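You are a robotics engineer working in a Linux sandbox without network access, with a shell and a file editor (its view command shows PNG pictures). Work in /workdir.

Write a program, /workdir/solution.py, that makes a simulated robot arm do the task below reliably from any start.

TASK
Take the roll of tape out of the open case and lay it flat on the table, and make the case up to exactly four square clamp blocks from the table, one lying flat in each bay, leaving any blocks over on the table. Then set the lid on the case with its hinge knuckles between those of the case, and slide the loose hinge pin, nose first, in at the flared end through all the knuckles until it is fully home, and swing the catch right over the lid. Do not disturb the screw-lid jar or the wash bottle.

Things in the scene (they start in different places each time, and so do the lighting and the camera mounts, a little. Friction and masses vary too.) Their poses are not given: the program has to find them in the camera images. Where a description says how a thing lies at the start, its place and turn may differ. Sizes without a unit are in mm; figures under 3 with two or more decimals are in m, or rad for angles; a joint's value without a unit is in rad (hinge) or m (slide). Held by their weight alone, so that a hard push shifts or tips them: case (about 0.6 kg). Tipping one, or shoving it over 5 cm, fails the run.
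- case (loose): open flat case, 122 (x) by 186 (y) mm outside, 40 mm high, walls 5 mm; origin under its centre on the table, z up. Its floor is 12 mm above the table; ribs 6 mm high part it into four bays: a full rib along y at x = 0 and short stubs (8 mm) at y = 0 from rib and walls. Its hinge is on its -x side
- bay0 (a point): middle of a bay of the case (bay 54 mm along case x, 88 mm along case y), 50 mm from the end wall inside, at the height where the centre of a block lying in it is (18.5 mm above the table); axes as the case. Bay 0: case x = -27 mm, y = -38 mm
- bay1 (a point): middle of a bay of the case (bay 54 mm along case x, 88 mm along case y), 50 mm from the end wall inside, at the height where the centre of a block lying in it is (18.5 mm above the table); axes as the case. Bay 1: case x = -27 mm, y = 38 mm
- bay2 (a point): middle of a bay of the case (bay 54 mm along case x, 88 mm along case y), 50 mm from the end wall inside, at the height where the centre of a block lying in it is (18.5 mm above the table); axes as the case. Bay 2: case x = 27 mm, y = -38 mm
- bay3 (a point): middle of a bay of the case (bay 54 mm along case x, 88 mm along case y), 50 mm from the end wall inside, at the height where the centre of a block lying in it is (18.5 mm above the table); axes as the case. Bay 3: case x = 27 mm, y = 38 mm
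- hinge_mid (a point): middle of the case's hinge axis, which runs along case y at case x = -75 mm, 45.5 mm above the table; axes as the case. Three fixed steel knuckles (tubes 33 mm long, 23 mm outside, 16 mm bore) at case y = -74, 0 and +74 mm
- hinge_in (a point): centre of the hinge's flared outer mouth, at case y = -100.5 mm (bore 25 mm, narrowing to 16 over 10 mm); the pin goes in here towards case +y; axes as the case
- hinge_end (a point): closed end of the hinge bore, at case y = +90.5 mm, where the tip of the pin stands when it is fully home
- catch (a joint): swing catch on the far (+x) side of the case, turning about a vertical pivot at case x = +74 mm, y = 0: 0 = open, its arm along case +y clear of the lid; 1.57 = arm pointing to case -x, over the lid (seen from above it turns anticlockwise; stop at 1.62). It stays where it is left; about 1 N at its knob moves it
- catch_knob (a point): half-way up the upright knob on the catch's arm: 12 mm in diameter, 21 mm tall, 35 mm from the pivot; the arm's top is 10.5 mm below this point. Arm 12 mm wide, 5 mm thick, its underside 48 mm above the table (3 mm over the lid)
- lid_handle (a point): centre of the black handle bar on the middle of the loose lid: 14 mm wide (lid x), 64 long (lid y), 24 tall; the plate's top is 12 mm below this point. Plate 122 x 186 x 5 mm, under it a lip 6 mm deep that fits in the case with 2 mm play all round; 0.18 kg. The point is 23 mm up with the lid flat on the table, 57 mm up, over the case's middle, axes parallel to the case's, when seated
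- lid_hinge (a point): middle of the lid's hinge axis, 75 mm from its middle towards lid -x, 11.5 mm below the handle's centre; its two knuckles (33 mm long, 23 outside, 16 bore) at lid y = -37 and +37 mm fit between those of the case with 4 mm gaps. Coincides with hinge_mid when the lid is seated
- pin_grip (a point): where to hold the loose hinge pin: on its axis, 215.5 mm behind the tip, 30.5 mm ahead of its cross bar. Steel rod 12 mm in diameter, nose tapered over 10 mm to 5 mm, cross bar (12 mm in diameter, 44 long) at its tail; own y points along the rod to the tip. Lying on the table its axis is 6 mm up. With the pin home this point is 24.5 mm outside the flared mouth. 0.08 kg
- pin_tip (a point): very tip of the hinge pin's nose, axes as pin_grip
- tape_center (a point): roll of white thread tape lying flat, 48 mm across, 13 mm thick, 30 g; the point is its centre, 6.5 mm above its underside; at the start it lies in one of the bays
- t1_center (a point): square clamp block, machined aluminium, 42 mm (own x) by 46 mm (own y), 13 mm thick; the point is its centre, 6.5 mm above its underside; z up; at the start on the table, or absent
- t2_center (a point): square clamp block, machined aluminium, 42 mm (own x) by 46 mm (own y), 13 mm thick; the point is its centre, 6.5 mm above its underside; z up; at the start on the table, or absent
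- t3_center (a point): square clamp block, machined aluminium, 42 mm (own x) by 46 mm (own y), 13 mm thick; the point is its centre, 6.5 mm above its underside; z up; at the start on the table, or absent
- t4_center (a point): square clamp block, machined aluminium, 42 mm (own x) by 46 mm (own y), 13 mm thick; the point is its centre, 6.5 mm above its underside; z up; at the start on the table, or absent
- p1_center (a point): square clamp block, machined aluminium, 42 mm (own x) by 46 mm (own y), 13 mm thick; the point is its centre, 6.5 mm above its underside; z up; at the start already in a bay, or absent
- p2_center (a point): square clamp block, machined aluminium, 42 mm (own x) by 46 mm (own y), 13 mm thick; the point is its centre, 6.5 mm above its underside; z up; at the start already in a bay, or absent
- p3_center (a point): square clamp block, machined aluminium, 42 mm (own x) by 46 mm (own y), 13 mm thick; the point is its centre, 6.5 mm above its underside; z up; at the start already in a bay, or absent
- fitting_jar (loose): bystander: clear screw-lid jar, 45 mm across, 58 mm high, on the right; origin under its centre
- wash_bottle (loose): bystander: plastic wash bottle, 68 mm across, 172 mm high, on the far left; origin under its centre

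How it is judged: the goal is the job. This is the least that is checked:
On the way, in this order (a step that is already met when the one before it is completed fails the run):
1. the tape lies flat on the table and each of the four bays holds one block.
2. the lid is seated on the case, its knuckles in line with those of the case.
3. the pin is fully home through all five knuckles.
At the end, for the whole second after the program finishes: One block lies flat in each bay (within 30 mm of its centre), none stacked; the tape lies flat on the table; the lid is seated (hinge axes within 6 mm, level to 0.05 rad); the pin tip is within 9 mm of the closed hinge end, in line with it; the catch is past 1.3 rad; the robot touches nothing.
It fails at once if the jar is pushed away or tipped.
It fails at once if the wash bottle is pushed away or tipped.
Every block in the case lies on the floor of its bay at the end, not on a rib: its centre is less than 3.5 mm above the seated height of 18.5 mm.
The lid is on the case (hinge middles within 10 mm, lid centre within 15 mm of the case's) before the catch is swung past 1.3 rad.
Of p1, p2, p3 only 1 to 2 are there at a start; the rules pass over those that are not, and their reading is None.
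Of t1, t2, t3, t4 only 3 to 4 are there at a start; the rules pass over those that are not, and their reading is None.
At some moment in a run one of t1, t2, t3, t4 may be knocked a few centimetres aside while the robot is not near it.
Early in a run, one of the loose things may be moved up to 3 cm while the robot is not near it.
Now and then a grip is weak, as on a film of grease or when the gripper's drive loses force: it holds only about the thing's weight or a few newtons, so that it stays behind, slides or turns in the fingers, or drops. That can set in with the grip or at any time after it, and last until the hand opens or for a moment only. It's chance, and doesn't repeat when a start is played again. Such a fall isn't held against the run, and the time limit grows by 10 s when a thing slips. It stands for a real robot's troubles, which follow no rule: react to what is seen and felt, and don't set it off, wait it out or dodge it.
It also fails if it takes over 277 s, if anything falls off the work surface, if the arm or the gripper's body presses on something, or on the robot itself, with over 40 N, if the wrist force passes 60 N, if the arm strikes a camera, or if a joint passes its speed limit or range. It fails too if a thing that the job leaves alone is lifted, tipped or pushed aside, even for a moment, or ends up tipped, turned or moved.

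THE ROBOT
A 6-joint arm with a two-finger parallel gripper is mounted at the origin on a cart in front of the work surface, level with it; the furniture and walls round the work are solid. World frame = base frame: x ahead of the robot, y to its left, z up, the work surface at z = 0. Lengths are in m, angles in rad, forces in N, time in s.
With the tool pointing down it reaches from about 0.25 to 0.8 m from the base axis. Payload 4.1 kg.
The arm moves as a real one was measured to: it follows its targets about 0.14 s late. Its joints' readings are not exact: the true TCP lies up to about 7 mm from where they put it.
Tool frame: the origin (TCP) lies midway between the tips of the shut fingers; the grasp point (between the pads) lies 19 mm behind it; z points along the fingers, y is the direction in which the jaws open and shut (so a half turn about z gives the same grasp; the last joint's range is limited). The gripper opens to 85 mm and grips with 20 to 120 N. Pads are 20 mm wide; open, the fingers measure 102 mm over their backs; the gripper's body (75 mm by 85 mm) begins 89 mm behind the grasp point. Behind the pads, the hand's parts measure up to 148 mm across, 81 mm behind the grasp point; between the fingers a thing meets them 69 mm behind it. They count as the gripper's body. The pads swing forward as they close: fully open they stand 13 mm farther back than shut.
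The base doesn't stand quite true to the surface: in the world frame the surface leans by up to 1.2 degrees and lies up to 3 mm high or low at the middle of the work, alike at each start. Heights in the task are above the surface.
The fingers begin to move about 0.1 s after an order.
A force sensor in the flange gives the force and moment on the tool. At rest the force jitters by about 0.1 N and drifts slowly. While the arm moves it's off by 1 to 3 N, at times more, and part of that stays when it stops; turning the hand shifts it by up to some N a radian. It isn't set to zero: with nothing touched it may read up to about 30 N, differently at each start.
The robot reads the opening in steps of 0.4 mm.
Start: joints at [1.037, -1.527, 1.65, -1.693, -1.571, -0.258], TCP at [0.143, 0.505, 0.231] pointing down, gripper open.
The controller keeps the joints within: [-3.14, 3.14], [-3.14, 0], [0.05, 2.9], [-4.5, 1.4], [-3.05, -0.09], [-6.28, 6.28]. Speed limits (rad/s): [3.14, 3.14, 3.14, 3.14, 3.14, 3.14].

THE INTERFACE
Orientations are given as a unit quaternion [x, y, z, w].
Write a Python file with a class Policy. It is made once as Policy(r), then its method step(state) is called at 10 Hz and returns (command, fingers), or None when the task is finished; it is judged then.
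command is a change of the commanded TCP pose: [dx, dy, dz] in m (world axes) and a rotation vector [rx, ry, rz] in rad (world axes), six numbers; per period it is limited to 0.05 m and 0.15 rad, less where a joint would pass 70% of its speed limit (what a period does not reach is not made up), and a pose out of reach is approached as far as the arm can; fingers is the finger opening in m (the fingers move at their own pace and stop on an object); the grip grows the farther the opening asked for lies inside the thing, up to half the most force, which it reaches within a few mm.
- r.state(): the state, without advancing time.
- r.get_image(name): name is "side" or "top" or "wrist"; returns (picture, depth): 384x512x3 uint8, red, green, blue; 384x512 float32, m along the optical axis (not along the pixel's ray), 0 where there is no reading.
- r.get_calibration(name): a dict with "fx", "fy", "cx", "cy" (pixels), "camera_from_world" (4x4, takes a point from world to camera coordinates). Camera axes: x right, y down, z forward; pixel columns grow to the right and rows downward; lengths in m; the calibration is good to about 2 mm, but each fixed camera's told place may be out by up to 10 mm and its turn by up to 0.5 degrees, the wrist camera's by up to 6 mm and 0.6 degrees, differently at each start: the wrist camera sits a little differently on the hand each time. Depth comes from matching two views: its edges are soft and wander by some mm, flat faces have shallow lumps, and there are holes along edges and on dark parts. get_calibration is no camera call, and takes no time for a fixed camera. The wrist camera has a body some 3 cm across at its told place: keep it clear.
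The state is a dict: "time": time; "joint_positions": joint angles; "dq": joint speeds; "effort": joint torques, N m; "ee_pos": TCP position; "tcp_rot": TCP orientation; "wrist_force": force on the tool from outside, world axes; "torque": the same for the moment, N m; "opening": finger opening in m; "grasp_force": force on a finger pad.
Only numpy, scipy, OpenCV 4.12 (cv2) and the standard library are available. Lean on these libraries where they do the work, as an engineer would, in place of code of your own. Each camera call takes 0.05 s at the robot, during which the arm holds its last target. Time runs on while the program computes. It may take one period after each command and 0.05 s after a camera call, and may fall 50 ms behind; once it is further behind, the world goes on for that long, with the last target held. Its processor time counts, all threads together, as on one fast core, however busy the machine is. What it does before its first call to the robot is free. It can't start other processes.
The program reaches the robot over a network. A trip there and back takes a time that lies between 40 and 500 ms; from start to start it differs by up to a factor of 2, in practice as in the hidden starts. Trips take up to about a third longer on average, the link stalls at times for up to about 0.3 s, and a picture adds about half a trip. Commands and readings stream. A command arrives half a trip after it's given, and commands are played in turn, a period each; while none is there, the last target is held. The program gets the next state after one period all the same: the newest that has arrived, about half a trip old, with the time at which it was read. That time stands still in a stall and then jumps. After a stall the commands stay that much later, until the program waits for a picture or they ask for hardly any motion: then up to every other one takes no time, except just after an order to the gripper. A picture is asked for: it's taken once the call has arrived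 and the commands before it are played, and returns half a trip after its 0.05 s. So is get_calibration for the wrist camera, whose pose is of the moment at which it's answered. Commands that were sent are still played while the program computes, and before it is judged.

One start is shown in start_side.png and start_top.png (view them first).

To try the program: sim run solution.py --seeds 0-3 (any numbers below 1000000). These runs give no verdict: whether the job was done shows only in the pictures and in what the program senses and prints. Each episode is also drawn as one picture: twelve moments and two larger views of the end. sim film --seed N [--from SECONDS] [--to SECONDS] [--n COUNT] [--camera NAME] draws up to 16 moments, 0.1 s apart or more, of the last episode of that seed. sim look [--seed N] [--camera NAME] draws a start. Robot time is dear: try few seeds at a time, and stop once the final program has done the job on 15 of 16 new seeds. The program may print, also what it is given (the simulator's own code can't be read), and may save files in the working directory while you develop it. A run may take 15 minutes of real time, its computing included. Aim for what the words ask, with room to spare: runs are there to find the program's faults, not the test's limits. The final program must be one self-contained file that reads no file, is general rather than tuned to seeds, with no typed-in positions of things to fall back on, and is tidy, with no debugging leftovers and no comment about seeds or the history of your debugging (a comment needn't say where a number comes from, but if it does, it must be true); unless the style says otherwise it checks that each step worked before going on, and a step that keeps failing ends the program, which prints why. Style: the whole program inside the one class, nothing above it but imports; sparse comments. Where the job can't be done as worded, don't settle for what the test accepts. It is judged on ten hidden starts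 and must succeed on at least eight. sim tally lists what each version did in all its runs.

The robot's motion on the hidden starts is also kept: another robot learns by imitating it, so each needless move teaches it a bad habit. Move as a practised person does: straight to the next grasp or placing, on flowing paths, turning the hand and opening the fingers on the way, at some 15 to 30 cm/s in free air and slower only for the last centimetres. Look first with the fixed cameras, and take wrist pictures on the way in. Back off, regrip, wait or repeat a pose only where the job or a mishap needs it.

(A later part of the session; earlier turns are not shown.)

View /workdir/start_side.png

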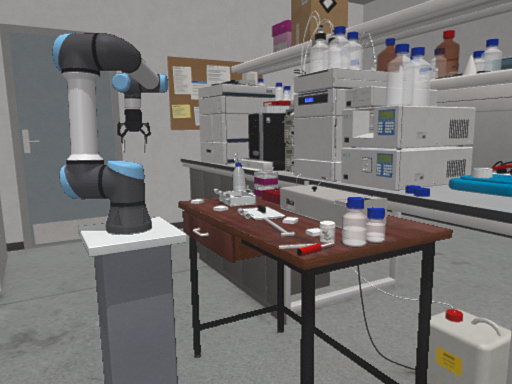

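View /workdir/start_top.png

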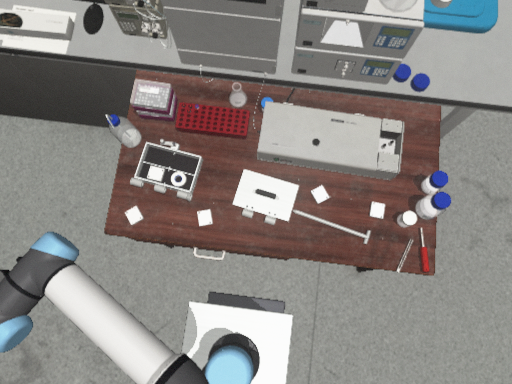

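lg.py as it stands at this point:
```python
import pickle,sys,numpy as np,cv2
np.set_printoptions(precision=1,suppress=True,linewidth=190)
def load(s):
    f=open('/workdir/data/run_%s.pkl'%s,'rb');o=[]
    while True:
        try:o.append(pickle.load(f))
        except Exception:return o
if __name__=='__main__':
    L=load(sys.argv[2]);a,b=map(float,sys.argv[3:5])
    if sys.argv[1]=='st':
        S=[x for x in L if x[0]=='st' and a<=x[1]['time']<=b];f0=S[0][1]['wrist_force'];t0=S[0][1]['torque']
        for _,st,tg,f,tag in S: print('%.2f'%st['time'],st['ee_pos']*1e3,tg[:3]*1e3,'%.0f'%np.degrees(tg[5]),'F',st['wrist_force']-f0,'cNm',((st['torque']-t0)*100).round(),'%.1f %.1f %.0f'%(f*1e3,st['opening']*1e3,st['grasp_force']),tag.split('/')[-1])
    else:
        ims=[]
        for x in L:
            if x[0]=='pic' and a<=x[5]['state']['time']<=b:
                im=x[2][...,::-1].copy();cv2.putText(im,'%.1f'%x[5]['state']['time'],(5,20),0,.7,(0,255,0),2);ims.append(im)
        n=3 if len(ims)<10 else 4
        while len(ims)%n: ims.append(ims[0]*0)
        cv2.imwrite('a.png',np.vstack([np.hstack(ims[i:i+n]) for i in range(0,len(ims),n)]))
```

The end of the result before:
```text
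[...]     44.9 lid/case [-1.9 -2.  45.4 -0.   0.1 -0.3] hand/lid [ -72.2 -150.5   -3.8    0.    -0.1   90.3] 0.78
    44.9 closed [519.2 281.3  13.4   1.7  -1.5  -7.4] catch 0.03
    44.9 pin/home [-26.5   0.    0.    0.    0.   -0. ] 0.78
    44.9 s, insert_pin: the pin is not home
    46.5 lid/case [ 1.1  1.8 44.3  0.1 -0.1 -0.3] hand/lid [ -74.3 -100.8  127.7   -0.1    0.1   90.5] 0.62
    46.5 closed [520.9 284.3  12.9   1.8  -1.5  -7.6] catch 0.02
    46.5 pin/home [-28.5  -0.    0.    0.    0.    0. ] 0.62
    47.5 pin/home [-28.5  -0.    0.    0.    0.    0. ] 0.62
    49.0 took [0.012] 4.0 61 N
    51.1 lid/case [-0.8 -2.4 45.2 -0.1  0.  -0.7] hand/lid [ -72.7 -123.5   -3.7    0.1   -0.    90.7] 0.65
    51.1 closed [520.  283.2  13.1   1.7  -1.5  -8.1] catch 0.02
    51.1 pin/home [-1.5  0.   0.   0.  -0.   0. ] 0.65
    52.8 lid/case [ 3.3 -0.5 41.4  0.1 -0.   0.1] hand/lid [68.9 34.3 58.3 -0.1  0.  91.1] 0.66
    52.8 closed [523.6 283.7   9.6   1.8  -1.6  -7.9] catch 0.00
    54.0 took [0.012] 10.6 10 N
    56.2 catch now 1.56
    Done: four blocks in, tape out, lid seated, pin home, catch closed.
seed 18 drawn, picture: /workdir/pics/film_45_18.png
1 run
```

```bash
cd /workdir && cat -n solution.py | sed -n 268,390p
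```

```bash
cd /workdir && cat -n solution.py | sed -n 640,960p
```

```bash
cd /workdir && cat -n solution.py | sed -n 960,1300p; cat faults.py; python3 lg.py st 19 7.4 9.2
```

```text
   268	            held = inv(view.hand) @ seen.pose
   269	        if bays:
   270	            self.follow_case(view, self.locate_case(view))
   271	        place = self.case @ bay if bays else self.laid_on(view.table, place)
   272	        x, _, z = (held @ self.pose(z=-self.THICK / 2))[:3, 3]
   273	        droop = 0.023 * max(norm(held[:2, 2]) - 0.03, 0)
   274	        # Held off centre, a block gives up a little of its play so that the fingers fit in the bay too.
   275	        yield from self.set_down(place @ self.pose(-0.87 * x, 0, self.THICK / 2 - z + droop + 0.001))
   276	        yield from self.release(0.014, glance=bool(bays))
   277	        view = yield from self.look()
   278	        self.note_obstacles(view)
   279	        if not any(self.near_hand(p.pose, 0.03) for p in self.note_pieces(view)):
   280	            raise self.Mishap(f"the {kind} is not where it was put")
   281	
   282	    def bay_is_clear(self, index):
   283	        local = self.apply(inv(self.case), self.obstacles[:, :3])
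   284	        inside = (np.abs(local[:, :2] - self.BAYS[index]) < (0.018, 0.034)).all(1)
   285	        return np.count_nonzero(inside & (self.obstacles[:, 3] > self.FLOOR + 0.009)) < 8
   286	
   287	    def free_spot(self):
   288	        """The handiest bare patch of table, away from its edges and from the pin's way in."""
   289	        cell, half = 0.01, 0.45
   290	        centre = self.laid_on(self.overview.table, self.case)
   291	        surface = self.rectify(self.overview, self.surface(self.overview), centre, half, cell) > 0.5
   292	        inland = cv2.distanceTransform(surface.astype(np.uint8), cv2.DIST_L2, 3) * cell > 0.055
   293	        local = np.argwhere(inland)[:, ::-1] * cell - half
   294	        spots = self.apply(centre, np.c_[local, np.zeros(len(local))])
   295	        gap = cKDTree(self.obstacles[:, :2]).query(spots[:, :2], distance_upper_bound=0.1)[0]
   296	        tall = self.obstacles[self.obstacles[:, 3] > 0.08, :2]
   297	        tall_gap = cKDTree(tall).query(spots[:, :2], distance_upper_bound=0.1)[0]
   298	        cost = norm(spots - self.target[:3], axis=1)
   299	        cost += 15 * np.maximum(0.065 - gap, 0) + 15 * np.maximum(0.095 - tall_gap, 0)
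   300	        cost += 0.3 * ((np.abs(local[:, 0] - self.HINGE_X) < 0.05) & (local[:, 1] < 0))
   301	        cost += np.abs(norm(spots[:, :2], axis=1) - self.MID_REACH) > 0.2
   302	        spot = self.commanded()
   303	        spot[:3, 3] = spots[np.argmin(cost)]
   304	        return self.laid_on(self.table, spot)
   305	
   306	    def find_pieces_again(self):
   307	        if self.holding:
   308	            yield from self.put_back()
   309	        view = yield from self.look_down_on(self.lost_at)
   310	        if self.near_hand(self.case, 0.13):
   311	            self.follow_case(view, self.locate_case(view))
   312	        self.note_pieces(view)
   313	        kinds = [p.kind for p in self.pieces]
   314	        if "tape" not in kinds or kinds.count("block") < 4:
   315	            self.note_pieces((yield from self.stand_back()))
   316	
   317	    # ---- Lid
   318	
   319	    def seat_lid(self):
   320	        if self.catch > self.CATCH_CLEAR:
   321	            yield from self.swing_catch(0.05)
   322	        grips = [self.pose(z=0.006, yaw=side * np.pi / 2) for side in (1, -1)]
   323	        grip = min(grips, key=lambda g: self.turn_to(self.lid @ g, self.case @ g, self.pin, self.case @ self.pin_at(0))
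   324	                   + 0.3 * self.turn_to(self.lid @ g))
   325	        yield from self.travel(self.lid @ grip @ self.pose(z=0.075), opening=0.036)
   326	        view = yield from self.look()
   327	        self.taken_at, self.lost_at = None, self.lid
   328	        self.lid = self.locate_lid(view, self.lid)
   329	        if self.lid_is_seated(view):
   330	            return
   331	        self.note_obstacles(view)
   332	        self.forget("lid", self.lid, top=0.03)
   333	        yield from self.take(self.lid @ grip, 0.036, [0.014])
   334	        yield from self.draw_clear("lid", self.lid)
   335	
   336	        yield from self.travel(self.case @ self.pose(z=self.LID_TOP + 0.034) @ grip, load=self.LID_LOAD)
   337	        view = yield from self.look()
   338	        grip = inv(self.locate_lid(view, view.hand @ inv(grip))) @ view.hand
   339	        self.locate_hinge(view)
   340	        seated = self.case @ self.pose(z=self.LID_TOP + 0.0007)
   341	        yield from self.set_down(seated @ grip)
   342	        yield from self.release(0.022, glance=True)
   343	        view = yield from self.look()
   344	        self.lid = self.locate_lid(view, seated)
   345	        if not self.lid_is_seated(view):
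   346	            raise self.Mishap("the lid did not drop into the case")
   347	
   348	    def lid_is_seated(self, view):
   349	        corners = np.array([(x, y, 0) for x in (-0.061, 0.061) for y in (-0.093, 0.093)])
   350	        heights = self.apply(inv(view.table) @ self.lid, corners)[:, 2]
   351	        if np.abs(heights - self.LID_TOP).max() > 0.0035:
   352	            return False
   353	        self.locate_hinge(view)
   354	        offset = inv(self.case) @ self.lid
   355	        return norm(offset[:2, 3]) < 0.005 and abs(self.yaw(offset)) < 0.05
   356	
   357	    def find_lid_again(self):
   358	        if self.holding:
   359	            yield from self.put_back(self.LID_LOAD)
   360	        if self.stayed_behind():
   361	            return
   362	        view = yield from self.look_down_on(self.lost_at)
   363	        self.locate_catch(view)
   364	        try:
   365	            self.lid = self.locate_lid(view, self.lost_at, anywhere=True)
   366	        except self.Mishap:
   367	            self.lid = self.spot((yield from self.stand_back()), "lid")
   368	
   369	    # ---- Pin
   370	
   371	    def insert_pin(self):
   372	        self.lost_at = self.pin @ self.pose(self.pin_grip)
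   373	        yield from self.travel(self.pin @ self.pose(self.PIN_GRIP - 0.02, 0, 0.066), opening=0.045)
   374	        view = yield from self.look()
   375	        self.pin = self.locate_pin(view, self.pin)
   376	        self.note_obstacles(view)
   377	        self.pin_grip = self.best_pin_grip()
   378	        grip = self.pose(self.pin_grip, 0, -self.PIN_DEPTH)
   379	        self.forget("pin", self.pin, top=0.015)
   380	        yield from self.take(self.pin @ grip, 0.026, [0.012], squeeze=0.008)
   381	        shortfall = self.pin_shortfall()
   382	        if shortfall is None:
   383	            yield from self.draw_clear("pin", self.pin)
   384	            yield from self.carry_pin(self.case @ self.pin_at(self.MOUTH_Y - 0.012) @ grip)
   385	            view = yield from self.look()
   386	            grip = self.check_pin_grip(view)
   387	            jammed = self.jam_guard()
   388	            yield from self.push_pin(self.laid_on(view.table, self.case), grip,
   389	                                     [(self.MOUTH_Y - 0.008, self.SLOW), (self.MOUTH_Y + 0.022, 0.04)])
   390	            grip[2, 3] = self.check_pin_grip(self.picture("wrist"))[2, 3]
```

```text
   640	
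   641	    def draw_clear(self, name, pose):
   642	        """Slides the held thing out from under the case's overhanging parts, if need be."""
   643	        if not self.overhung(name, pose):
   644	            return
   645	        x, y = (inv(self.case) @ pose)[:2, 3]
   646	        ways = [np.sign(x) * self.case[:3, 0]] + [np.sign(y) * self.case[:3, 1]] * int(abs(y) > 0.093)
   647	        for distance in np.arange(0.005, 0.15, 0.005):
   648	            for way in ways:
   649	                if not self.overhung(name, self.pose(*(way * distance)) @ pose):
   650	                    slide = self.pose(*(way * (distance + 0.003) + (0, 0, 0.003)))
   651	                    yield from self.glide([(slide @ self.commanded(), self.BRISK)], blocked=self.bump_guard())
   652	                    return
   653	        raise self.Mishap(f"the {name} is caught under the case")
   654	
   655	    def release(self, by, glance=False):
   656	        self.holding = False
   657	        self.fingers = min(max(self.fingers + by, self.state["opening"] + 0.006), 0.085)
   658	        yield from self.pause(1)
   659	        if glance:
   660	            self.glance()
   661	        for _ in range(15):
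   662	            if self.state["opening"] > self.fingers - by / 2 and self.state["grasp_force"] < 1:
   663	                break
   664	            yield from self.pause(1)
   665	
   666	    def stayed_behind(self):
   667	        """Whether the thing last gripped was lost where it was taken; true once per grip."""
   668	        taken_at, self.taken_at = self.taken_at, None
   669	        return taken_at is not None and norm(taken_at[:2, 3] - self.lost_at[:2, 3]) < 0.012
   670	
   671	    def put_back(self, load=()):
   672	        yield from self.travel(self.taken_at @ self.pose(z=0.06), load=load)
   673	        yield from self.set_down(self.taken_at @ self.pose(z=0.008))
   674	        yield from self.release(0.016)
   675	
   676	    def look_down_on(self, place):
   677	        here = self.laid_on(self.table, self.commanded())
   678	        there = here.copy()
   679	        there[:2, 3] = place[:2, 3]
   680	        height = max((inv(here) @ self.commanded())[2, 3], 0.12)
   681	        ends = [self.coordinates(end, self.target[5])
   682	                for end in (here @ self.pose(z=height), there @ self.pose(-0.04, 0, 0.175))]
   683	        yield from self.follow(np.linspace(*ends, 5), opening=0.085)
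   684	        view = yield from self.look()
   685	        self.note_obstacles(view)
   686	        return view
   687	
   688	    def stand_back(self):
   689	        yield from self.travel(self.home)
   690	        view = self.picture("top")
   691	        self.note_obstacles(view)
   692	        return view
   693	
   694	    # ---- Obstacles: rows of x, y, z and height above the table
   695	
   696	    @staticmethod
   697	    def hand_boxes(opening):
   698	        """Rows of underside height, least x, greatest x and half width, in the hand's frame."""
   699	        return [(0.0, -0.011, 0.011, opening / 2 + 0.0085), (0.045, -0.014, 0.014, opening / 2 + 0.016),
   700	                (0.082, -0.02, 0.02, opening / 2 + 0.032), (0.104, -0.02, 0.02, 0.061 + 0.15 * opening),
   701	                (0.108, -0.038, 0.038, 0.043), (0.172, -0.045, 0.083, 0.045)]
   702	
   703	    def gaps(self, hand, boxes, points):
   704	        x, y, _ = self.apply(inv(hand), points[:, :3]).T
   705	        gaps = []
   706	        for _, x0, x1, half in boxes:
   707	            dx, dy = np.maximum(x0 - x, x - x1), np.abs(y) - half
   708	            gaps.append(np.where((dx > 0) & (dy > 0), np.hypot(dx, dy), np.maximum(dx, dy)))
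   709	        return gaps
   710	
   711	    def room(self, hand, tips, opening, points):
   712	        """Least sideways gap round a hand whose tips are `tips` above the table; bulky parts want more."""
   713	        x, y, z = self.apply(inv(hand), points[:, :3]).T
   714	        between_fingers = (np.abs(y) < 0.016) & (z < 0.08)
   715	        points = points[(np.hypot(x, y) < 0.12) & ~between_fingers]
   716	        boxes = self.hand_boxes(opening)
   717	        return min(gap[points[:, 3] > tips + max(box[0] - 0.008, 0.001)].min(initial=1) - min(0.08 * box[0], 0.008)
   718	                   for box, gap in zip(boxes, self.gaps(hand, boxes, points)))
   719	
   720	    def note_obstacles(self, view):
   721	        old = self.obstacles
   722	        hidden = self.sample(view.open, self.project(view, old[:, :3])) < 1
   723	        things = (view.height > 0.009) | (view.light & (view.height > 0.003))
   724	        things &= view.open > 0
   725	        stride = 3 if view.close_up else 1
   726	        new = np.dstack([view.points, view.height])[::stride, ::stride][things[::stride, ::stride]]
   727	        new = new[np.abs(norm(new[:, :2], axis=1) - self.MID_REACH) < 0.32]
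   728	        if not view.close_up and len(old):
   729	            # The case is known better from close up.
   730	            hidden |= norm(old[:, :2] - self.case[:2, 3], axis=1) < 0.12
   731	            new = new[norm(new[:, :2] - self.case[:2, 3], axis=1) >= 0.12]
   732	        new = new[np.argsort(-new[:, 3])]
   733	        cells = np.round(new[:, :2] / (0.003 if view.close_up else 0.006)) @ (1000, 1)
   734	        self.obstacles = np.vstack([old[hidden], new[np.unique(cells, return_index=True)[1]]])
   735	
   736	    def forget(self, name, pose, top):
   737	        local = self.apply(inv(pose), self.obstacles[:, :3])
   738	        self.obstacles = self.obstacles[~(self.covers(name, local) & (local[:, 2] < top))]
   739	
   740	    def covers(self, name, local):
   741	        low, high = self.FOOTPRINTS[name]
   742	        return ((local[:, :2] > low) & (local[:, :2] < high)).all(1)
   743	
   744	    def overhung(self, name, pose):
   745	        """Whether part of the thing lies under the case's knuckles or catch."""
   746	        hinge = [(x, y + dy, self.HINGE_Z) for x in (-0.0875, -0.075) for y in self.KNUCKLES + (-0.084,)
   747	                 for dy in np.linspace(-0.017, 0.017, 5)]
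   748	        catch = [(x, y, self.HINGE_Z) for x in (0.07, 0.082) for y in np.linspace(-0.012, 0.042, 6)]
   749	        local = self.apply(inv(pose) @ self.case, np.array(hinge + catch))
   750	        return not self.in_case(pose) and (self.covers(name, local) & (local[:, 2] > 0.012)).any()
   751	
   752	    # ---- Pictures
   753	
   754	    def look(self, within=0.004):
   755	        """A wrist picture, taken as the hand runs out the last of its way."""
   756	        for _ in range(6):
   757	            behind = self.coordinates(self.hand_pose(self.state), self.target[5]) - self.target
   758	            if norm(behind[:3]) < within and norm(behind[3:]) < 4 * within:
   759	                break
   760	            yield from self.pause(1)
   761	        began = self.state["time"]
   762	        view = self.picture("wrist")
   763	        if self.state["time"] - began > 0.27 and norm(behind[:3]) > 0.0015:
   764	            # The link stalled, so where the moving hand was at the shutter is unknown.
   765	            view = self.picture("wrist")
   766	        self.table = view.table
   767	        trouble = self.grip_trouble()
   768	        if trouble:
   769	            raise self.Mishap(trouble)
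   770	        return view
   771	
   772	    def glance(self):
   773	        """Catches up, through the top camera, with whatever has been moved."""
   774	        view = self.picture("top")
   775	        self.note_obstacles(view)
   776	        self.note_pieces(view)
   777	        self.lid, self.pin = self.track(view, "lid", self.lid), self.track(view, "pin", self.pin)
   778	
   779	    def picture(self, name):
   780	        before = self.r.state()
   781	        colour, depth = self.r.get_image(name)
   782	        self.state = self.r.state()
   783	        # The shutter falls about half-way between the two readings.
   784	        poses = [self.coordinates(self.hand_pose(state), self.target[5]) for state in (before, self.state)]
   785	        return self.make_view(name, colour, depth, self.matrix(0.4 * poses[0] + 0.6 * poses[1]))
   786	
   787	    def make_view(self, name, colour, depth, hand):
   788	        for _ in range(3):
   789	            nearest = cv2.erode(np.where(depth > 0, depth, np.float32(9)), np.ones((3, 3)))
   790	            depth = np.where((depth > 0) | (nearest == 9), depth, nearest)
   791	        view = SimpleNamespace(close_up=name == "wrist", depth=depth, hand=hand)
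   792	        view.lens, rays = self.lenses[name]
   793	        view.camera = hand @ self.mounts[name] if view.close_up else self.mounts[name]
   794	        view.points = cv2.transform(rays * cv2.merge([depth] * 3), view.camera[:3])
   795	        red, view.grey, _ = cv2.split(cv2.GaussianBlur(colour.astype(np.float32), (3, 3), 0.7))
   796	        view.wood = red > 1.2 * view.grey + 3
   797	        view.table = self.fit_table(view.points[::5, ::5][view.wood[::5, ::5]])
   798	        view.height = cv2.transform(view.points, inv(view.table)[2:3])
   799	        view.height[depth == 0] = 0
   800	        shade = np.median(np.append(view.grey[::5, ::5][view.wood[::5, ::5]], 60))
   801	        if view.close_up:
   802	            view.light = ~view.wood & (view.grey > 0.55 * shade)
   803	            robot = self.hand_mask(view)
   804	        else:
   805	            view.light = ~view.wood & (view.grey > 2.1 * shade)
   806	            robot = cv2.dilate((view.height > 0.2).astype(np.uint8), np.ones((13, 13)))
   807	            for centre in self.project(view, self.apply(hand, np.outer(np.linspace(0, 0.2, 6), (0, 0, 1)))):
   808	                cv2.circle(robot, centre.astype(int).tolist(), 32, 1, -1)
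   809	        view.open = ((robot == 0) & (depth > 0)).astype(np.float32)
   810	        return view
   811	
   812	    def hand_mask(self, view):
   813	        mask = ((view.depth > 0) & (view.depth < 0.135)).astype(np.uint8)
   814	        mask[:230] = 0
   815	        mask = cv2.dilate(mask, np.ones((15, 15)))
   816	        inner = self.state["opening"] / 2
   817	        tips = 0.013 * (inner / 0.0425) ** 3
   818	        for side in (1, -1):
   819	            corners = [(x, side * y, z) for x in (-0.013, 0.0135) for y in (inner - 0.002, inner + 0.011)
   820	                       for z in (tips, tips + 0.07)]
   821	            pixels = self.project(view, self.apply(view.hand, np.array(corners)))
   822	            cv2.fillConvexPoly(mask, cv2.convexHull(np.round(pixels).astype(np.int32)), 1)
   823	        return mask
   824	
   825	    def fit_table(self, points):
   826	        points = points[np.abs(points[:, 2]) < 0.035]
   827	        if len(points) < 100:
   828	            return self.table
   829	        return self.fit_plane(points[np.abs(points[:, 2] - np.median(points[:, 2])) < 0.015])
   830	
   831	    def fit_plane(self, points):
   832	        kept = points = points.astype(float)
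   833	        for _ in range(4):
   834	            centre = kept.mean(0)
   835	            normal = np.linalg.eigh(np.cov(kept.T))[1][:, 0]
   836	            error = np.abs((points - centre) @ normal)
   837	            kept = points[error <= 3.5 * np.median(error)]
   838	        return self.frame(centre, normal if normal[2] > 0 else -normal, np.array([1.0, 0, 0]))
   839	
   840	    @staticmethod
   841	    def surface(view):
   842	        """The table top with all that is on it; colour marks its edge better than depth does."""
   843	        level = ((view.height > -0.02) & (view.height < 0.2) & (view.depth > 0)).astype(np.float32)
   844	        return np.maximum(level, cv2.dilate(level, np.ones((7, 7))) * view.wood)
   845	
   846	    def calibrate_wrist(self, view):
   847	        """Corrects the camera's mount from where it sees the open hand."""
   848	        one_side = np.array(self.HAND_EDGES) / 1000
   849	        edges = np.vstack([one_side, one_side[:, ::-1] * (1, -1, 1)])
   850	        tool = view.hand @ self.FLIP
   851	        view.open[:] = 1
   852	        seen = self.fit_edges(view, tool, edges, (15, 8, 4, 3, 3), own_hand=True)
   853	        self.mounts["wrist"] = self.FLIP @ inv(seen) @ view.camera
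   854	
   855	    def calibrate_top(self, view, near):
   856	        """Shifts the top camera so that it agrees with the wrist camera on the table's outline."""
   857	        cell, half, reach = 0.002, 0.16, 0.036
   858	        centre = self.laid_on(view.table, near.table)
   859	        known = self.rectify(near, near.open, near.table, half, cell)
   860	        if near.table is self.table or known.mean() < 0.1:
   861	            return
   862	        patch = self.rectify(near, self.surface(near), near.table, half, cell)
   863	        whole = self.rectify(view, self.surface(view), centre, half + reach, cell)
   864	        best = cv2.minMaxLoc(cv2.matchTemplate(whole - 0.5, (patch - 0.5) * known, cv2.TM_CCORR))[3]
   865	        found = centre @ self.pose(*(np.array(best) * cell - reach))
   866	        self.mounts["top"] = self.pose(*(near.table - found)[:3, 3]) @ self.mounts["top"]
   867	
   868	    def shift_top_camera(self, shift):
   869	        """Moves the top camera together with all that was seen through it."""
   870	        self.mounts["top"] = self.overview.camera = shift @ self.mounts["top"]
   871	        self.case, self.lid, self.pin = shift @ self.case, shift @ self.lid, shift @ self.pin
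   872	        self.obstacles[:, :3] = self.apply(shift, self.obstacles[:, :3])
   873	        for piece in self.pieces:
   874	            piece.pose = shift @ piece.pose
   875	
   876	    # ---- Finding things
   877	
   878	    def top_evidence(self, view, name):
   879	        evidence = self.evidence(view, view.light & (view.height > -0.01) & (view.height < 0.075))
   880	        if name == "pin":
   881	            broad = cv2.dilate(cv2.erode(evidence, np.ones((7, 7))), np.ones((9, 9))) > 0
   882	            evidence[broad] = -0.5
   883	        return evidence
   884	
   885	    def spot(self, view, name):
   886	        """Searches the whole table in a top picture."""
   887	        height = {"case": self.RIM, "lid": self.LID_DEPTH, "pin": self.PIN_RADIUS}[name]
   888	        evidence = self.top_evidence(view, name)
   889	        _, pose = self.match(view, evidence, view.table @ self.pose(z=height), name,
   890	                             self.fan(np.pi, 0.07 if name == "pin" else 0.14), (0.28, 0.52), 0.006)
   891	        score, pose = self.match(view, evidence, pose, name, self.fan(0.12, 0.03, both_ways=True), 0.016, 0.002)
   892	        if score < 0.45:
   893	            raise self.Mishap(f"the {name} is not in sight")
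   894	        return pose @ self.pose(z=-height) if name == "case" else pose
   895	
   896	    def track(self, view, name, known):
   897	        score, pose = self.match(view, self.top_evidence(view, name), known, name, self.fan(0.3, 0.06), 0.044, 0.004, 1)
   898	        return pose if score > 0.65 else known
   899	
   900	    def locate_case(self, view):
   901	        evidence = self.evidence(view, view.height > 0.032, view.height > 0.064)
   902	        rim = self.laid_on(view.table, self.case) @ self.pose(z=self.RIM)
   903	        _, rim = self.match(view, evidence, rim, "case", self.fan(0.24, 0.06), 0.052, 0.004)
   904	        score, rim = self.match(view, evidence, rim, "case", self.fan(0.025, 0.025), 0.004, 0.002)
   905	        if score < 0.45:
   906	            raise self.Mishap("the case is not where it was")
   907	        edges = np.vstack([self.box_edges(0.061, 0.093), self.box_edges(0.056, 0.088)[:, ::-1]])
   908	        return self.fit_edges(view, rim, edges, (4, 2.5, 2)) @ self.pose(z=-self.RIM)
   909	
   910	    def locate_hinge(self, view):
   911	        """Follows the case by its knuckles while the lid hides its rim."""
   912	        evidence = self.evidence(view, view.light & (view.height > 0.048), view.height > 0.064)
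   913	        level = self.laid_on(view.table, self.case) @ self.pose(z=self.HINGE_Z)
   914	        score, found = self.match(view, evidence, level, "hinge", self.fan(0.2, 0.04), 0.016, 0.002)
   915	        if score > 0.6 and norm((inv(level) @ found @ self.pose(self.HINGE_X))[:2, 3] - (self.HINGE_X, 0)) > 0.005:
   916	            level = found
   917	        axis = self.pose(self.HINGE_X, yaw=np.pi / 2)
   918	        edges = []
   919	        for y in self.KNUCKLES:
   920	            edges.append(self.rod_edges(view, level @ axis, y - 0.014, y + 0.014, 0.0115)[1])
   921	        edges += [[(0.0165, -0.004, 0.0108), (0.0165, 0.006, 0.0108)],
   922	                  [(0.0575, 0.006, 0.0108), (0.0575, -0.004, 0.0108)],
   923	                  [(-0.0165, 0.006, 0.0108), (-0.0165, -0.004, 0.0108)],
   924	                  [(-0.0575, -0.004, 0.0108), (-0.0575, 0.006, 0.0108)]]
   925	        level = self.fit_edges(view, level, self.apply(axis, np.array(edges)), (4, 2.5))
   926	        self.case = level @ self.pose(z=-self.HINGE_Z)
   927	
   928	    def locate_closed_case(self, view):
   929	        offset = inv(self.lid) @ self.case
   930	        self.lid = self.locate_lid(view, self.lid)
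   931	        self.case = self.laid_on(view.table, self.lid @ offset)
   932	        self.locate_catch(view)
   933	
   934	    def locate_catch(self, view):
   935	        top = (np.abs(view.height - self.KNOB_TOP) < 0.006) & (view.open > 0) & view.light
   936	        x, y, _ = self.apply(inv(self.case @ self.pose(self.PIVOT_X)), view.points[top]).T
   937	        knob = (np.abs(np.hypot(x, y) - self.KNOB_ARM) < 0.009) & (x < 0.015) & (y > -0.012)
   938	        if np.count_nonzero(knob) > 40 and max(x[knob].std(), y[knob].std()) < 0.005:
   939	            self.catch = np.arctan2(-x[knob].mean(), y[knob].mean())
   940	
   941	    def locate_lid(self, view, guess, anywhere=False):
   942	        faces = self.flat_faces(view, guess[:3, 3], 0.2 if anywhere else 0.11) & (view.height < 0.13)
   943	        count, labels, stats, _ = cv2.connectedComponentsWithStats(faces.astype(np.uint8))
   944	        best = 0.0, guess
   945	        for label in 1 + np.argsort(-stats[1:, cv2.CC_STAT_AREA])[:3 if anywhere else 1]:
   946	            if stats[label, cv2.CC_STAT_AREA] < 1500:
   947	                break
   948	            plane = self.fit_plane(view.points[::3, ::3][labels[::3, ::3] == label])
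   949	            off = cv2.transform(view.points, inv(plane)[2:3])
   950	            evidence = self.evidence(view, view.light & (off > -0.006) & (off < 0.016))
   951	            _, pose = self.match(view, evidence, self.laid_on(plane, guess), "lid",
   952	                                 self.fan(np.pi if anywhere else 0.4, 0.1), 0.14 if anywhere else 0.06, 0.004)
   953	            found = self.match(view, evidence, pose, "lid", self.fan(0.06, 0.02, anywhere), 0.008, 0.002)
   954	            best = max(best, found, key=lambda option: option[0])
   955	        if best[0] < 0.55:
   956	            raise self.Mishap("the lid is not where it should be")
   957	        return self.fit_edges(view, best[1], self.box_edges(0.061, 0.093), (5, 2.5, 2))
   958	
   959	    def locate_pin(self, view, guess, anywhere=False):
   960	        lodged = self.lodged_pin(view)
```

```text
   960	        lodged = self.lodged_pin(view)
   961	        if lodged is not None:
   962	            return lodged
   963	        evidence = self.evidence(view, view.light & (view.height > 0.002))
   964	        on_case = self.project(view, self.apply(self.case @ self.pose(-0.013, -0.004, self.HINGE_Z),
   965	                                                self.box_edges(0.076, 0.098)[:, 0]))
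   966	        cv2.fillConvexPoly(evidence, np.round(on_case).astype(np.int32), 0)
   967	        guess = self.laid_on(view.table, guess) @ self.pose(z=0.02) if anywhere else guess
   968	        _, pose = self.match(view, evidence, guess, "pin", self.fan(np.pi if anywhere else 0.5, 0.05),
   969	                             0.12 if anywhere else 0.06, 0.004)
   970	        line = self.rod_line(view, pose, -0.11, 0.11, evidence)
   971	        local = inv(view.table) @ line
   972	        if abs(local[2, 0]) < 0.025 and local[2, 3] < 0.009:
   973	            line = self.laid_on(view.table, line) @ self.pose(z=self.PIN_RADIUS)
   974	        score, pose = self.match(view, evidence, line, "pin", self.fan(0.02, 0.02), (0.04, 0.008), 0.002)
   975	        bar = self.pose(-self.PIN_HALF, yaw=np.pi / 2)
   976	        arms = self.project(view, self.apply(pose @ bar, np.outer((-0.014, -0.011, 0.011, 0.014), (1, 0, 0))))
   977	        if score < 0.45 or self.sample(evidence, arms).sum() <= 0:
   978	            raise self.Mishap("the pin is not where it should be")
   979	        edges = np.vstack([self.rod_edges(view, pose, -0.112, 0.11, self.PIN_RADIUS),
   980	                           self.apply(bar, self.rod_edges(view, pose @ bar, -0.02, 0.02, self.PIN_RADIUS))])
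   981	        return self.fit_edges(view, pose, edges, (4, 3))
   982	
   983	    def lodged_pin(self, view):
   984	        """The pin's pose from how far it sticks out of the hinge, or None if it is not seen to."""
   985	        outward = self.case @ self.pose(self.HINGE_X, self.MOUTH_Y - 0.105, self.HINGE_Z, -np.pi / 2)
   986	        evidence = self.evidence(view, view.light & (view.height > 0.02))
   987	        strip = self.rectify(view, evidence, outward, (0.1, 0.02), 0.001)
   988	        end = np.argmin(strip[20] > 0)
   989	        if not 40 < end < 180 or strip[20, end + 3] > -0.4 or strip[:, end + 18].max() > 0:
   990	            return None
   991	        ridge = self.rectify(view, view.height, outward, (0.1, 0), 0.001)[0, end - 14:end].max()
   992	        if ridge < self.HINGE_Z - 0.003:
   993	            return None
   994	        # A cross bar that has rolled upright looks further off than it is.
   995	        x, _, z = (inv(outward) @ view.camera)[:3, 3]
   996	        tail = end * 0.001 - 0.1005
   997	        tail -= (tail - x) / z * max(ridge - self.HINGE_Z - self.PIN_RADIUS, 0)
   998	        return self.case @ self.pin_at(self.MOUTH_Y - 0.105 - tail + self.PIN_RADIUS + 2 * self.PIN_HALF)
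   999	
  1000	    def rod_line(self, view, pose, start, end, evidence):
  1001	        """The rod's pose as corrected by the depth along its ridge."""
  1002	        pixels = self.project(view, self.apply(pose, np.outer(np.linspace(start, end, 60), (1, 0, 0))))
  1003	        good = self.sample(evidence, pixels) > 0.4
  1004	        if np.count_nonzero(good) < 15:
  1005	            raise self.Mishap("the pin's rod is not in sight")
  1006	        x, y, z = self.apply(inv(pose), self.sample(view.points, pixels)[good]).T
  1007	        (dy, y0), (dz, z0) = siegelslopes(y, x), siegelslopes(z, x)
  1008	        return pose @ self.frame(np.array([0, y0, z0 - self.PIN_RADIUS]), np.array([-dz, 0, 1]), np.array([1, dy, dz]))
  1009	
  1010	    def check_pin_grip(self, view):
  1011	        """The hand's pose on the pin it holds, which must still lie straight."""
  1012	        pose = view.hand @ self.pose(-self.pin_grip, 0, self.PIN_DEPTH)
  1013	        pose = self.rod_line(view, pose, self.pin_grip + 0.02, self.pin_grip + 0.12, self.evidence(view, view.light))
  1014	        if abs((inv(view.hand) @ pose)[2, 0]) > 0.08 or abs((inv(pose) @ view.hand)[2, 3]) > 0.01:
  1015	            raise self.Mishap("the pin has turned in the fingers")
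  1016	        edges = self.rod_edges(view, pose, self.pin_grip + 0.015, self.pin_grip + 0.12, self.PIN_RADIUS)
  1017	        return inv(self.fit_edges(view, pose, edges, (4, 3))) @ view.hand
  1018	
  1019	    def note_pieces(self, view):
  1020	        """Adds the blocks and tape in view, and drops those that are seen to have gone."""
  1021	        found = self.find_pieces(view, view.table[:3, 3], 0.7)
  1022	        if not view.close_up:
  1023	            found = [p for p in found if not any(
  1024	                q.close_up and norm(p.pose[:2, 3] - q.pose[:2, 3]) < 0.02 for q in self.pieces)]
  1025	        face = np.array([(x, y, 0) for x in (-0.013, 0, 0.013) for y in (-0.013, 0, 0.013)])
  1026	        kept = []
  1027	        for piece in self.pieces:
  1028	            pixels = self.project(view, self.apply(piece.pose, face))
  1029	            bare = self.sample(view.height < piece.height - 0.008 if view.close_up else view.wood, pixels)
  1030	            gone = (bare * self.sample(view.open, pixels)).sum() >= (5 if view.close_up else 8)
  1031	            if not gone and all(norm(p.pose[:3, 3] - piece.pose[:3, 3]) > 0.03 for p in found):
  1032	                kept.append(piece)
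  1033	        self.pieces = kept + found
  1034	        return found
  1035	
  1036	    def find_pieces(self, view, centre, radius, held=False):
  1037	        faces = (self.flat_faces(view, centre, radius) & ((view.height < 0.075) | held)).astype(np.uint8)
  1038	        count, labels, stats, _ = cv2.connectedComponentsWithStats(faces)
  1039	        pieces = []
  1040	        for label in 1 + np.argsort(-stats[1:, cv2.CC_STAT_AREA]):
  1041	            left, top, width, rows, area = stats[label]
  1042	            if area < 40:
  1043	                break
  1044	            window = np.s_[top:top + rows, left:left + width]
  1045	            points = view.points[window][labels[window] == label]
  1046	            pixel_area = (norm(points[0] - view.camera[:3, 3]) / view.lens[0, 0]) ** 2
  1047	            while area * pixel_area < 0.006:
  1048	                for piece in pieces:
  1049	                    local = np.abs(self.apply(inv(piece.pose), points))
  1050	                    points = points[(local > (0.028, 0.028, 2 * piece.doubt)).any(1)]
  1051	                piece = self.fit_piece(view, points, held) if len(points) * pixel_area > 0.0002 else None
  1052	                if piece is None or any(norm(piece.pose[:3, 3] - p.pose[:3, 3]) < 0.012 for p in pieces):
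  1053	                    break
  1054	                pieces.append(piece)
  1055	        return pieces
  1056	
  1057	    def fit_piece(self, view, points, held):
  1058	        points = points[::1 + len(points) // 400]
  1059	        plane = self.fit_plane(points)
  1060	        height = (inv(view.table) @ plane)[2, 3]
  1061	        lowest = self.FLOOR + 0.007 if self.in_case(plane) else 0.0119 if view.close_up else 0.005
  1062	        highest = 0.075 if norm(plane[:2, 3] - self.case[:2, 3]) < 0.12 and view.close_up else 0.04
  1063	        narrow = np.linalg.eigvalsh(np.cov(points.T))[1] < 0.0048 ** 2
  1064	        if narrow or plane[2, 2] < 0.6 or not (held or lowest < height < highest):
  1065	            return None
  1066	        if view.close_up:
  1067	            off = cv2.transform(view.points, inv(plane)[2:3])
  1068	            evidence = self.evidence(view, view.light & (off > -0.004), cv2.dilate(off, np.ones((5, 5))) > 0.005)
  1069	        elif self.in_case(plane):
  1070	            return None
  1071	        else:
  1072	            plane[:3, :3] = view.table[:3, :3]
  1073	            evidence = self.evidence(view, view.light)
  1074	        share, least = (0.4, 0.55) if self.near_hand(plane, 0.03) else (0.7, 0.7)
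  1075	        score, pose, kind = max(((*self.match(view, evidence, plane, kind, turns, 0.03, 0.002, share), kind)
  1076	                                 for kind, turns in (("block", np.arange(10) * np.pi / 20), ("tape", [0]))),
  1077	                                key=lambda option: option[0])
  1078	        if score < least:
  1079	            return None
  1080	        outline = cv2.GaussianBlur(evidence, (5, 5), 1) * 200
  1081	        if view.close_up and kind == "block":
  1082	            pose = self.fit_edges(view, pose, self.box_edges(0.022, 0.022), (5, 4), outline, slack=3)
  1083	            _, pose = self.match(view, evidence, pose, "oblong", (0, np.pi / 2), 0, 0.001)
  1084	            pose = self.fit_edges(view, pose, self.box_edges(0.021, 0.023), (3,), outline)
  1085	        elif view.close_up:
  1086	            angles = np.linspace(0, 2 * np.pi, 25)
  1087	            rim = 0.024 * np.c_[np.cos(angles), np.sin(angles), 0 * angles]
  1088	            pose = self.fit_edges(view, pose, np.stack([rim[:-1], rim[1:]], 1), (4, 3), outline)
  1089	        local = inv(view.table) @ pose
  1090	        return SimpleNamespace(kind=kind, pose=pose, height=local[2, 3], level=norm(local[:2, 2]) < 0.075,
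  1091	                               doubt=0.0025 if view.close_up else 0.007, close_up=view.close_up,
  1092	                               seen=self.state["time"])
  1093	
  1094	    def flat_faces(self, view, centre, radius):
  1095	        offset = cv2.transform(view.points, np.c_[np.eye(3), -centre])
  1096	        near = cv2.transform(offset * offset, np.ones((1, 3))) < radius ** 2
  1097	        faces = view.light & (view.height > 0.004) & (view.open > 0)
  1098	        if view.close_up:
  1099	            smooth = cv2.GaussianBlur(view.height, (5, 5), 1.2)
  1100	            rise = cv2.magnitude(cv2.Sobel(smooth, -1, 1, 0), cv2.Sobel(smooth, -1, 0, 1)) / 8
  1101	            faces &= rise * view.lens[0, 0] < 0.9 * (view.camera[2, 3] - view.height)
  1102	        return cv2.morphologyEx(faces.astype(np.uint8), cv2.MORPH_OPEN, np.ones((3, 3))).astype(bool) & near
  1103	
  1104	    # ---- Model fitting
  1105	
  1106	    @staticmethod
  1107	    def paint(parts):
  1108	        """An outline at 1 mm a pixel, and the same with zero mean about its edges."""
  1109	        half = 24 + int(max(np.hypot(max(np.abs(p[1:3])), max(np.abs(p[-2:]))) for p in parts))
  1110	        y, x = np.mgrid[-half:half + 1, -half:half + 1]
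  1111	        shape = np.zeros(x.shape, np.float32)
  1112	        for value, *size in parts:
  1113	            if len(size) == 1:
  1114	                shape[np.hypot(x, y) <= size[0]] = value
  1115	            else:
  1116	                shape[(x >= size[0]) & (x <= size[1]) & (y >= size[2]) & (y <= size[3])] = value
  1117	        stencil = cv2.GaussianBlur(shape, (0, 0), 2) - cv2.GaussianBlur(shape, (0, 0), 7)
  1118	        return stencil[12:-12, 12:-12] / (stencil * shape).sum()
  1119	
  1120	    @staticmethod
  1121	    def evidence(view, present, hidden=False):
  1122	        """+0.5 where a thing may be, -0.5 where it is not, 0 where the camera cannot tell."""
  1123	        return (present.astype(np.float32) - 0.5) * view.open * np.logical_not(hidden)
  1124	
  1125	    @staticmethod
  1126	    def fan(half, step, both_ways=False):
  1127	        turns = np.arange(-half, half + step / 2, step)
  1128	        return np.r_[turns, turns + np.pi] if both_ways else turns
  1129	
  1130	    def rectify(self, view, image, plane, half, cell):
  1131	        nx, ny = np.round(np.broadcast_to(half, 2) / cell).astype(int).tolist()
  1132	        grid = np.array([[cell, 0, -nx * cell], [0, cell, -ny * cell], [0, 0, 1]])
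  1133	        homography = view.lens @ (inv(view.camera) @ plane)[:3, [0, 1, 3]] @ grid
  1134	        return cv2.warpPerspective(image, homography, (2 * nx + 1, 2 * ny + 1),
  1135	                                   flags=cv2.INTER_LINEAR | cv2.WARP_INVERSE_MAP)
  1136	
  1137	    def match(self, view, evidence, guess, name, turns, reach, cell, share=0.25):
  1138	        """Best match in the guess's plane: its score (1 if perfect with `share` of it in view) and pose."""
  1139	        stencil = self.stencils[name]
  1140	        middle = len(stencil) // 2
  1141	        size = round(middle * 0.001 / cell)
  1142	        steps = np.round(np.broadcast_to(reach, 2) / cell)
  1143	        image = self.rectify(view, evidence, guess, (steps + size) * cell, cell)
  1144	        options = []
  1145	        for turn in turns:
  1146	            warp = cv2.getRotationMatrix2D((middle, middle), -np.degrees(turn), 0.001 / cell)
  1147	            warp[:, 2] += size - middle
  1148	            template = cv2.warpAffine(stencil, warp, (2 * size + 1, 2 * size + 1))
  1149	            _, score, _, place = cv2.minMaxLoc(cv2.matchTemplate(image, template, cv2.TM_CCORR))
  1150	            window = image[place[1]:, place[0]:][:len(template), :len(template)]
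  1151	            options.append((score, np.abs(window * template).sum(), place, turn))
  1152	        score, possible, place, turn = max(options)
  1153	        score /= max(possible, share * (0.001 / cell) ** 2)
  1154	        return score, guess @ self.pose(*((place - steps) * cell), yaw=turn)
  1155	
  1156	    def fit_edges(self, view, pose, edges, reaches, image=None, slack=0.5, own_hand=False):
  1157	        """Pulls model edges, bright on their left, onto the picture's; reaches and slack in pixels."""
  1158	        counts = np.clip(norm(edges[:, 1] - edges[:, 0], axis=1) / 0.003, 14 if own_hand else 4, 40).astype(int)
  1159	        share = np.concatenate([np.linspace(0.06, 0.94, n) for n in counts])[:, None]
  1160	        starts, ends = np.repeat(edges, counts, axis=0).transpose(1, 0, 2)
  1161	        model = starts + share * (ends - starts)
  1162	        image = view.grey if image is None else image
  1163	        spread = [0.004] * 3 + [0.005] * 3 if own_hand else [0.004, 0.004, 0, 0, 0, 0.05]
  1164	        moves = np.diag(spread)[np.nonzero(spread)]
  1165	        for reach in reaches:
  1166	            points = self.apply(pose, model)
  1167	            pixels = self.project(view, points)
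  1168	            along = self.project(view, self.apply(pose, model + 0.01 * (ends - starts))) - pixels
  1169	            across = along[:, ::-1] * (1, -1) / norm(along, axis=1)[:, None]
  1170	            steps = np.arange(-reach - 0.5, reach + 0.6, 0.25)
  1171	            probes = (pixels[:, None] + across[:, None] * steps[:, None]).astype(np.float32)
  1172	            profile = cv2.remap(image, probes, None, cv2.INTER_CUBIC, borderMode=cv2.BORDER_REPLICATE)
  1173	            rise = profile[:, 4:] - profile[:, :-4]
  1174	            peak = steps[2:-2][rise.argmax(1)]
  1175	            weight = np.maximum(rise - 0.6 * rise.max(1)[:, None], 1e-9) * (np.abs(steps[2:-2] - peak[:, None]) < 1.6)
  1176	            shift = weight @ steps[2:-2] / weight.sum(1)
  1177	            good = (rise.max(1) > 6) & (np.abs(peak) < reach) & (self.sample(view.open, pixels) > 0)
  1178	            if not own_hand:
  1179	                good &= self.sample(view.height, pixels) < self.apply(inv(view.table), points)[:, 2] + 0.011
  1180	            if np.count_nonzero(good) < 8:
  1181	                break
  1182	            slopes = np.column_stack([
  1183	                ((self.project(view, self.apply(pose @ self.nudge(move / 100), model)) - pixels) * across).sum(1) * 100
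  1184	                for move in moves])
  1185	            system = np.vstack([slopes[good], 0.5 * np.eye(len(moves))])
  1186	            wanted = np.r_[shift[good], np.zeros(len(moves))]
  1187	            fit = least_squares(lambda x: system @ x - wanted, np.zeros(len(moves)), lambda x: system.copy(),
  1188	                                loss="soft_l1", f_scale=slack, ftol=1e-3)
  1189	            pose = pose @ self.nudge(fit.x @ moves)
  1190	        return pose
  1191	
  1192	    @staticmethod
  1193	    def box_edges(half_x, half_y):
  1194	        corners = np.array([(-1, -1, 0), (1, -1, 0), (1, 1, 0), (-1, 1, 0)]) * (half_x, half_y, 0)
  1195	        return np.stack([corners, np.roll(corners, -1, axis=0)], 1)
  1196	
  1197	    @staticmethod
  1198	    def rod_edges(view, pose, start, end, radius):
  1199	        """The -y and +y silhouettes of a cylinder along the pose's x axis."""
  1200	        _, y, z = (inv(pose) @ view.camera)[:3, 3]
  1201	        side = radius * np.array([0, z, -y]) / np.hypot(y, z)
  1202	        axis = np.array([(start, 0, 0), (end, 0, 0)])
  1203	        return np.array([axis - side, axis[::-1] + side])
  1204	
  1205	    # ---- Geometry
  1206	
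  1207	    def project(self, view, points):
  1208	        rays = self.apply(inv(view.camera), points) @ view.lens.T
  1209	        return rays[:, :2] / np.maximum(rays[:, 2:], 0.001)
  1210	
  1211	    @staticmethod
  1212	    def sample(image, pixels):
  1213	        """Nearest pixels' values, zero outside the picture."""
  1214	        columns, rows = np.round(pixels).astype(int).T
  1215	        inside = (columns >= 0) & (columns < image.shape[1]) & (rows >= 0) & (rows < image.shape[0])
  1216	        values = image[rows * inside, columns * inside]
  1217	        values[~inside] = 0
  1218	        return values
  1219	
  1220	    @staticmethod
  1221	    def apply(pose, points):
  1222	        return points @ pose[:3, :3].T + pose[:3, 3]
  1223	
  1224	    @staticmethod
  1225	    def pose(x=0.0, y=0.0, z=0.0, yaw=0.0):
  1226	        c, s = np.cos(yaw), np.sin(yaw)
  1227	        return np.array([[c, -s, 0, x], [s, c, 0, y], [0, 0, 1, z], [0, 0, 0, 1]])
  1228	
  1229	    @staticmethod
  1230	    def yaw(pose):
  1231	        return np.arctan2(pose[1, 0] - pose[0, 1], pose[0, 0] + pose[1, 1])
  1232	
  1233	    @staticmethod
  1234	    def frame(origin, up, ahead):
  1235	        left = np.cross(up, ahead)
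  1236	        axes = np.column_stack([np.cross(left, up), left, up])
  1237	        return np.vstack([np.c_[axes / norm(axes, axis=0), origin], (0, 0, 0, 1)])
  1238	
  1239	    def laid_on(self, plane, pose):
  1240	        local = inv(plane) @ pose
  1241	        return plane @ self.pose(*local[:2, 3], yaw=self.yaw(local))
  1242	
  1243	    def nudge(self, change):
  1244	        pose = self.pose(*change[:3])
  1245	        pose[:3, :3] = cv2.Rodrigues(np.array(change[3:], float))[0]
  1246	        return pose
  1247	
  1248	    def hand_pose(self, state):
  1249	        return self.nudge(np.r_[state["ee_pos"], Rotation.from_quat(state["tcp_rot"]).as_rotvec()]) @ self.FLIP
  1250	
  1251	    def coordinates(self, pose, near_yaw):
  1252	        """x, y, z, two tilts, and the yaw nearest to near_yaw that the last joint allows."""
  1253	        yaws = self.yaw(pose) + np.array([-2, 0, 2]) * np.pi
  1254	        yaw = min(yaws[np.abs(yaws) < self.YAW_RANGE], key=lambda a: abs(a - near_yaw))
  1255	        tilt = Rotation.from_matrix((pose @ self.pose(yaw=-yaw))[:3, :3]).as_rotvec()
  1256	        return np.r_[pose[:3, 3], tilt[:2], yaw]
  1257	
  1258	    def matrix(self, coordinates):
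  1259	        return self.nudge(np.r_[coordinates[:5], 0]) @ self.pose(yaw=coordinates[5])
def faults(*specs):
    """spec: (tag, nth grip with that tag, delay, extra opening over the held width, periods)"""
    mem=dict(n={},was=False,t0=0,left={})
    def f(s,st,c):
        key=s.tag.split('/')[1] if s.tag else ''
        if 'swing_catch' in s.tag: key='catch'
        if s.holding and not mem['was']: mem['n'][key]=mem['n'].get(key,0)+1; mem['t0']=st['time']
        mem['was']=s.holding
        for i,(tag,n,delay,extra,k) in enumerate(specs):
            if s.holding and tag in key and mem['n'].get(key)==n and st['time']-mem['t0']>=delay and mem['left'].setdefault(i,k)>0:
                if mem['left'][i]==k: s.say('INJECT',tag)
                mem['left'][i]-=1
                return c[0],s.fingers+extra
        return c
    return f
def fwd():
    def f(s,st,c):
        if not hasattr(s,'_f'):
            s._f=1;o=s.best_pin_grip
            def g(): s.best_pin_grip=o; return s.PIN_GRIP+.05
            s.best_pin_grip=g
        return c
    return f
7.67 [463.9 321.5 186.4] [466.6 320.3 179.7] -8 F [0. 0. 0.] cNm [0. 0. 0.] 54.0 84.8 0 lower
7.78 [464.  321.5 186.2] [470.9 318.3 169.1] -8 F [-0.5 -0.1 -0.2] cNm [ 2. -3. -2.] 54.0 84.5 0 lower
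7.88 [464.8 321.2 184.6] [476.7 315.6 154.4] -8 F [-0.1  0.3  0.5] cNm [ 0. -0. -1.] 54.0 70.4 0 lower
7.97 [466.6 320.4 180.2] [483.1 312.6 138.4] -8 F [-0.2  0.   0.2] cNm [ 0.  0. -1.] 54.0 56.7 0 lower
8.07 [470.3 318.8 171.1] [489.5 309.6 122.4] -8 F [-0.8  0.4  2. ] cNm [ 3.  2. -1.] 54.0 54.0 0 lower
8.18 [476.1 316.1 156.7] [495.6 306.8 106.3] -8 F [0.1 0.3 1.8] cNm [ 1.  0. -0.] 54.0 54.0 0 lower
8.28 [482.2 313.3 141.4] [500.5 304.6  89.9] -8 F [-0.7  0.5  1. ] cNm [-1. -1. -1.] 54.0 54.0 0 lower
8.38 [488.5 310.3 125.5] [503.5 303.4  73. ] -8 F [-0.5  0.3  0.2] cNm [-2. -2. -2.] 54.0 54.0 0 lower
8.47 [494.4 307.6 109.4] [504.9 303.   56.7] -8 F [0.8 0.3 0.8] cNm [ 1. -3. -2.] 54.0 54.0 0 lower
8.57 [499.  305.5  94.4] [505.5 303.1  42.8] -8 F [1.  0.8 1.2] cNm [-2. -4. -1.] 54.0 54.0 0 lower
8.68 [502.7 304.   76.3] [505.7 303.1  33.1] -8 F [0.1 0.3 1.8] cNm [-2. -3. -1.] 54.0 54.0 0 lower
8.77 [504.4 303.3  61.5] [505.9 303.2  27.9] -8 F [ 0.6 -0.2  1.1] cNm [-1. -2. -1.] 54.0 54.0 0 lower
8.88 [505.2 303.1  46.6] [505.9 303.2  25.8] -8 F [-0.7  0.2  1.4] cNm [-0. -0. -0.] 54.0 54.0 1 lower
```

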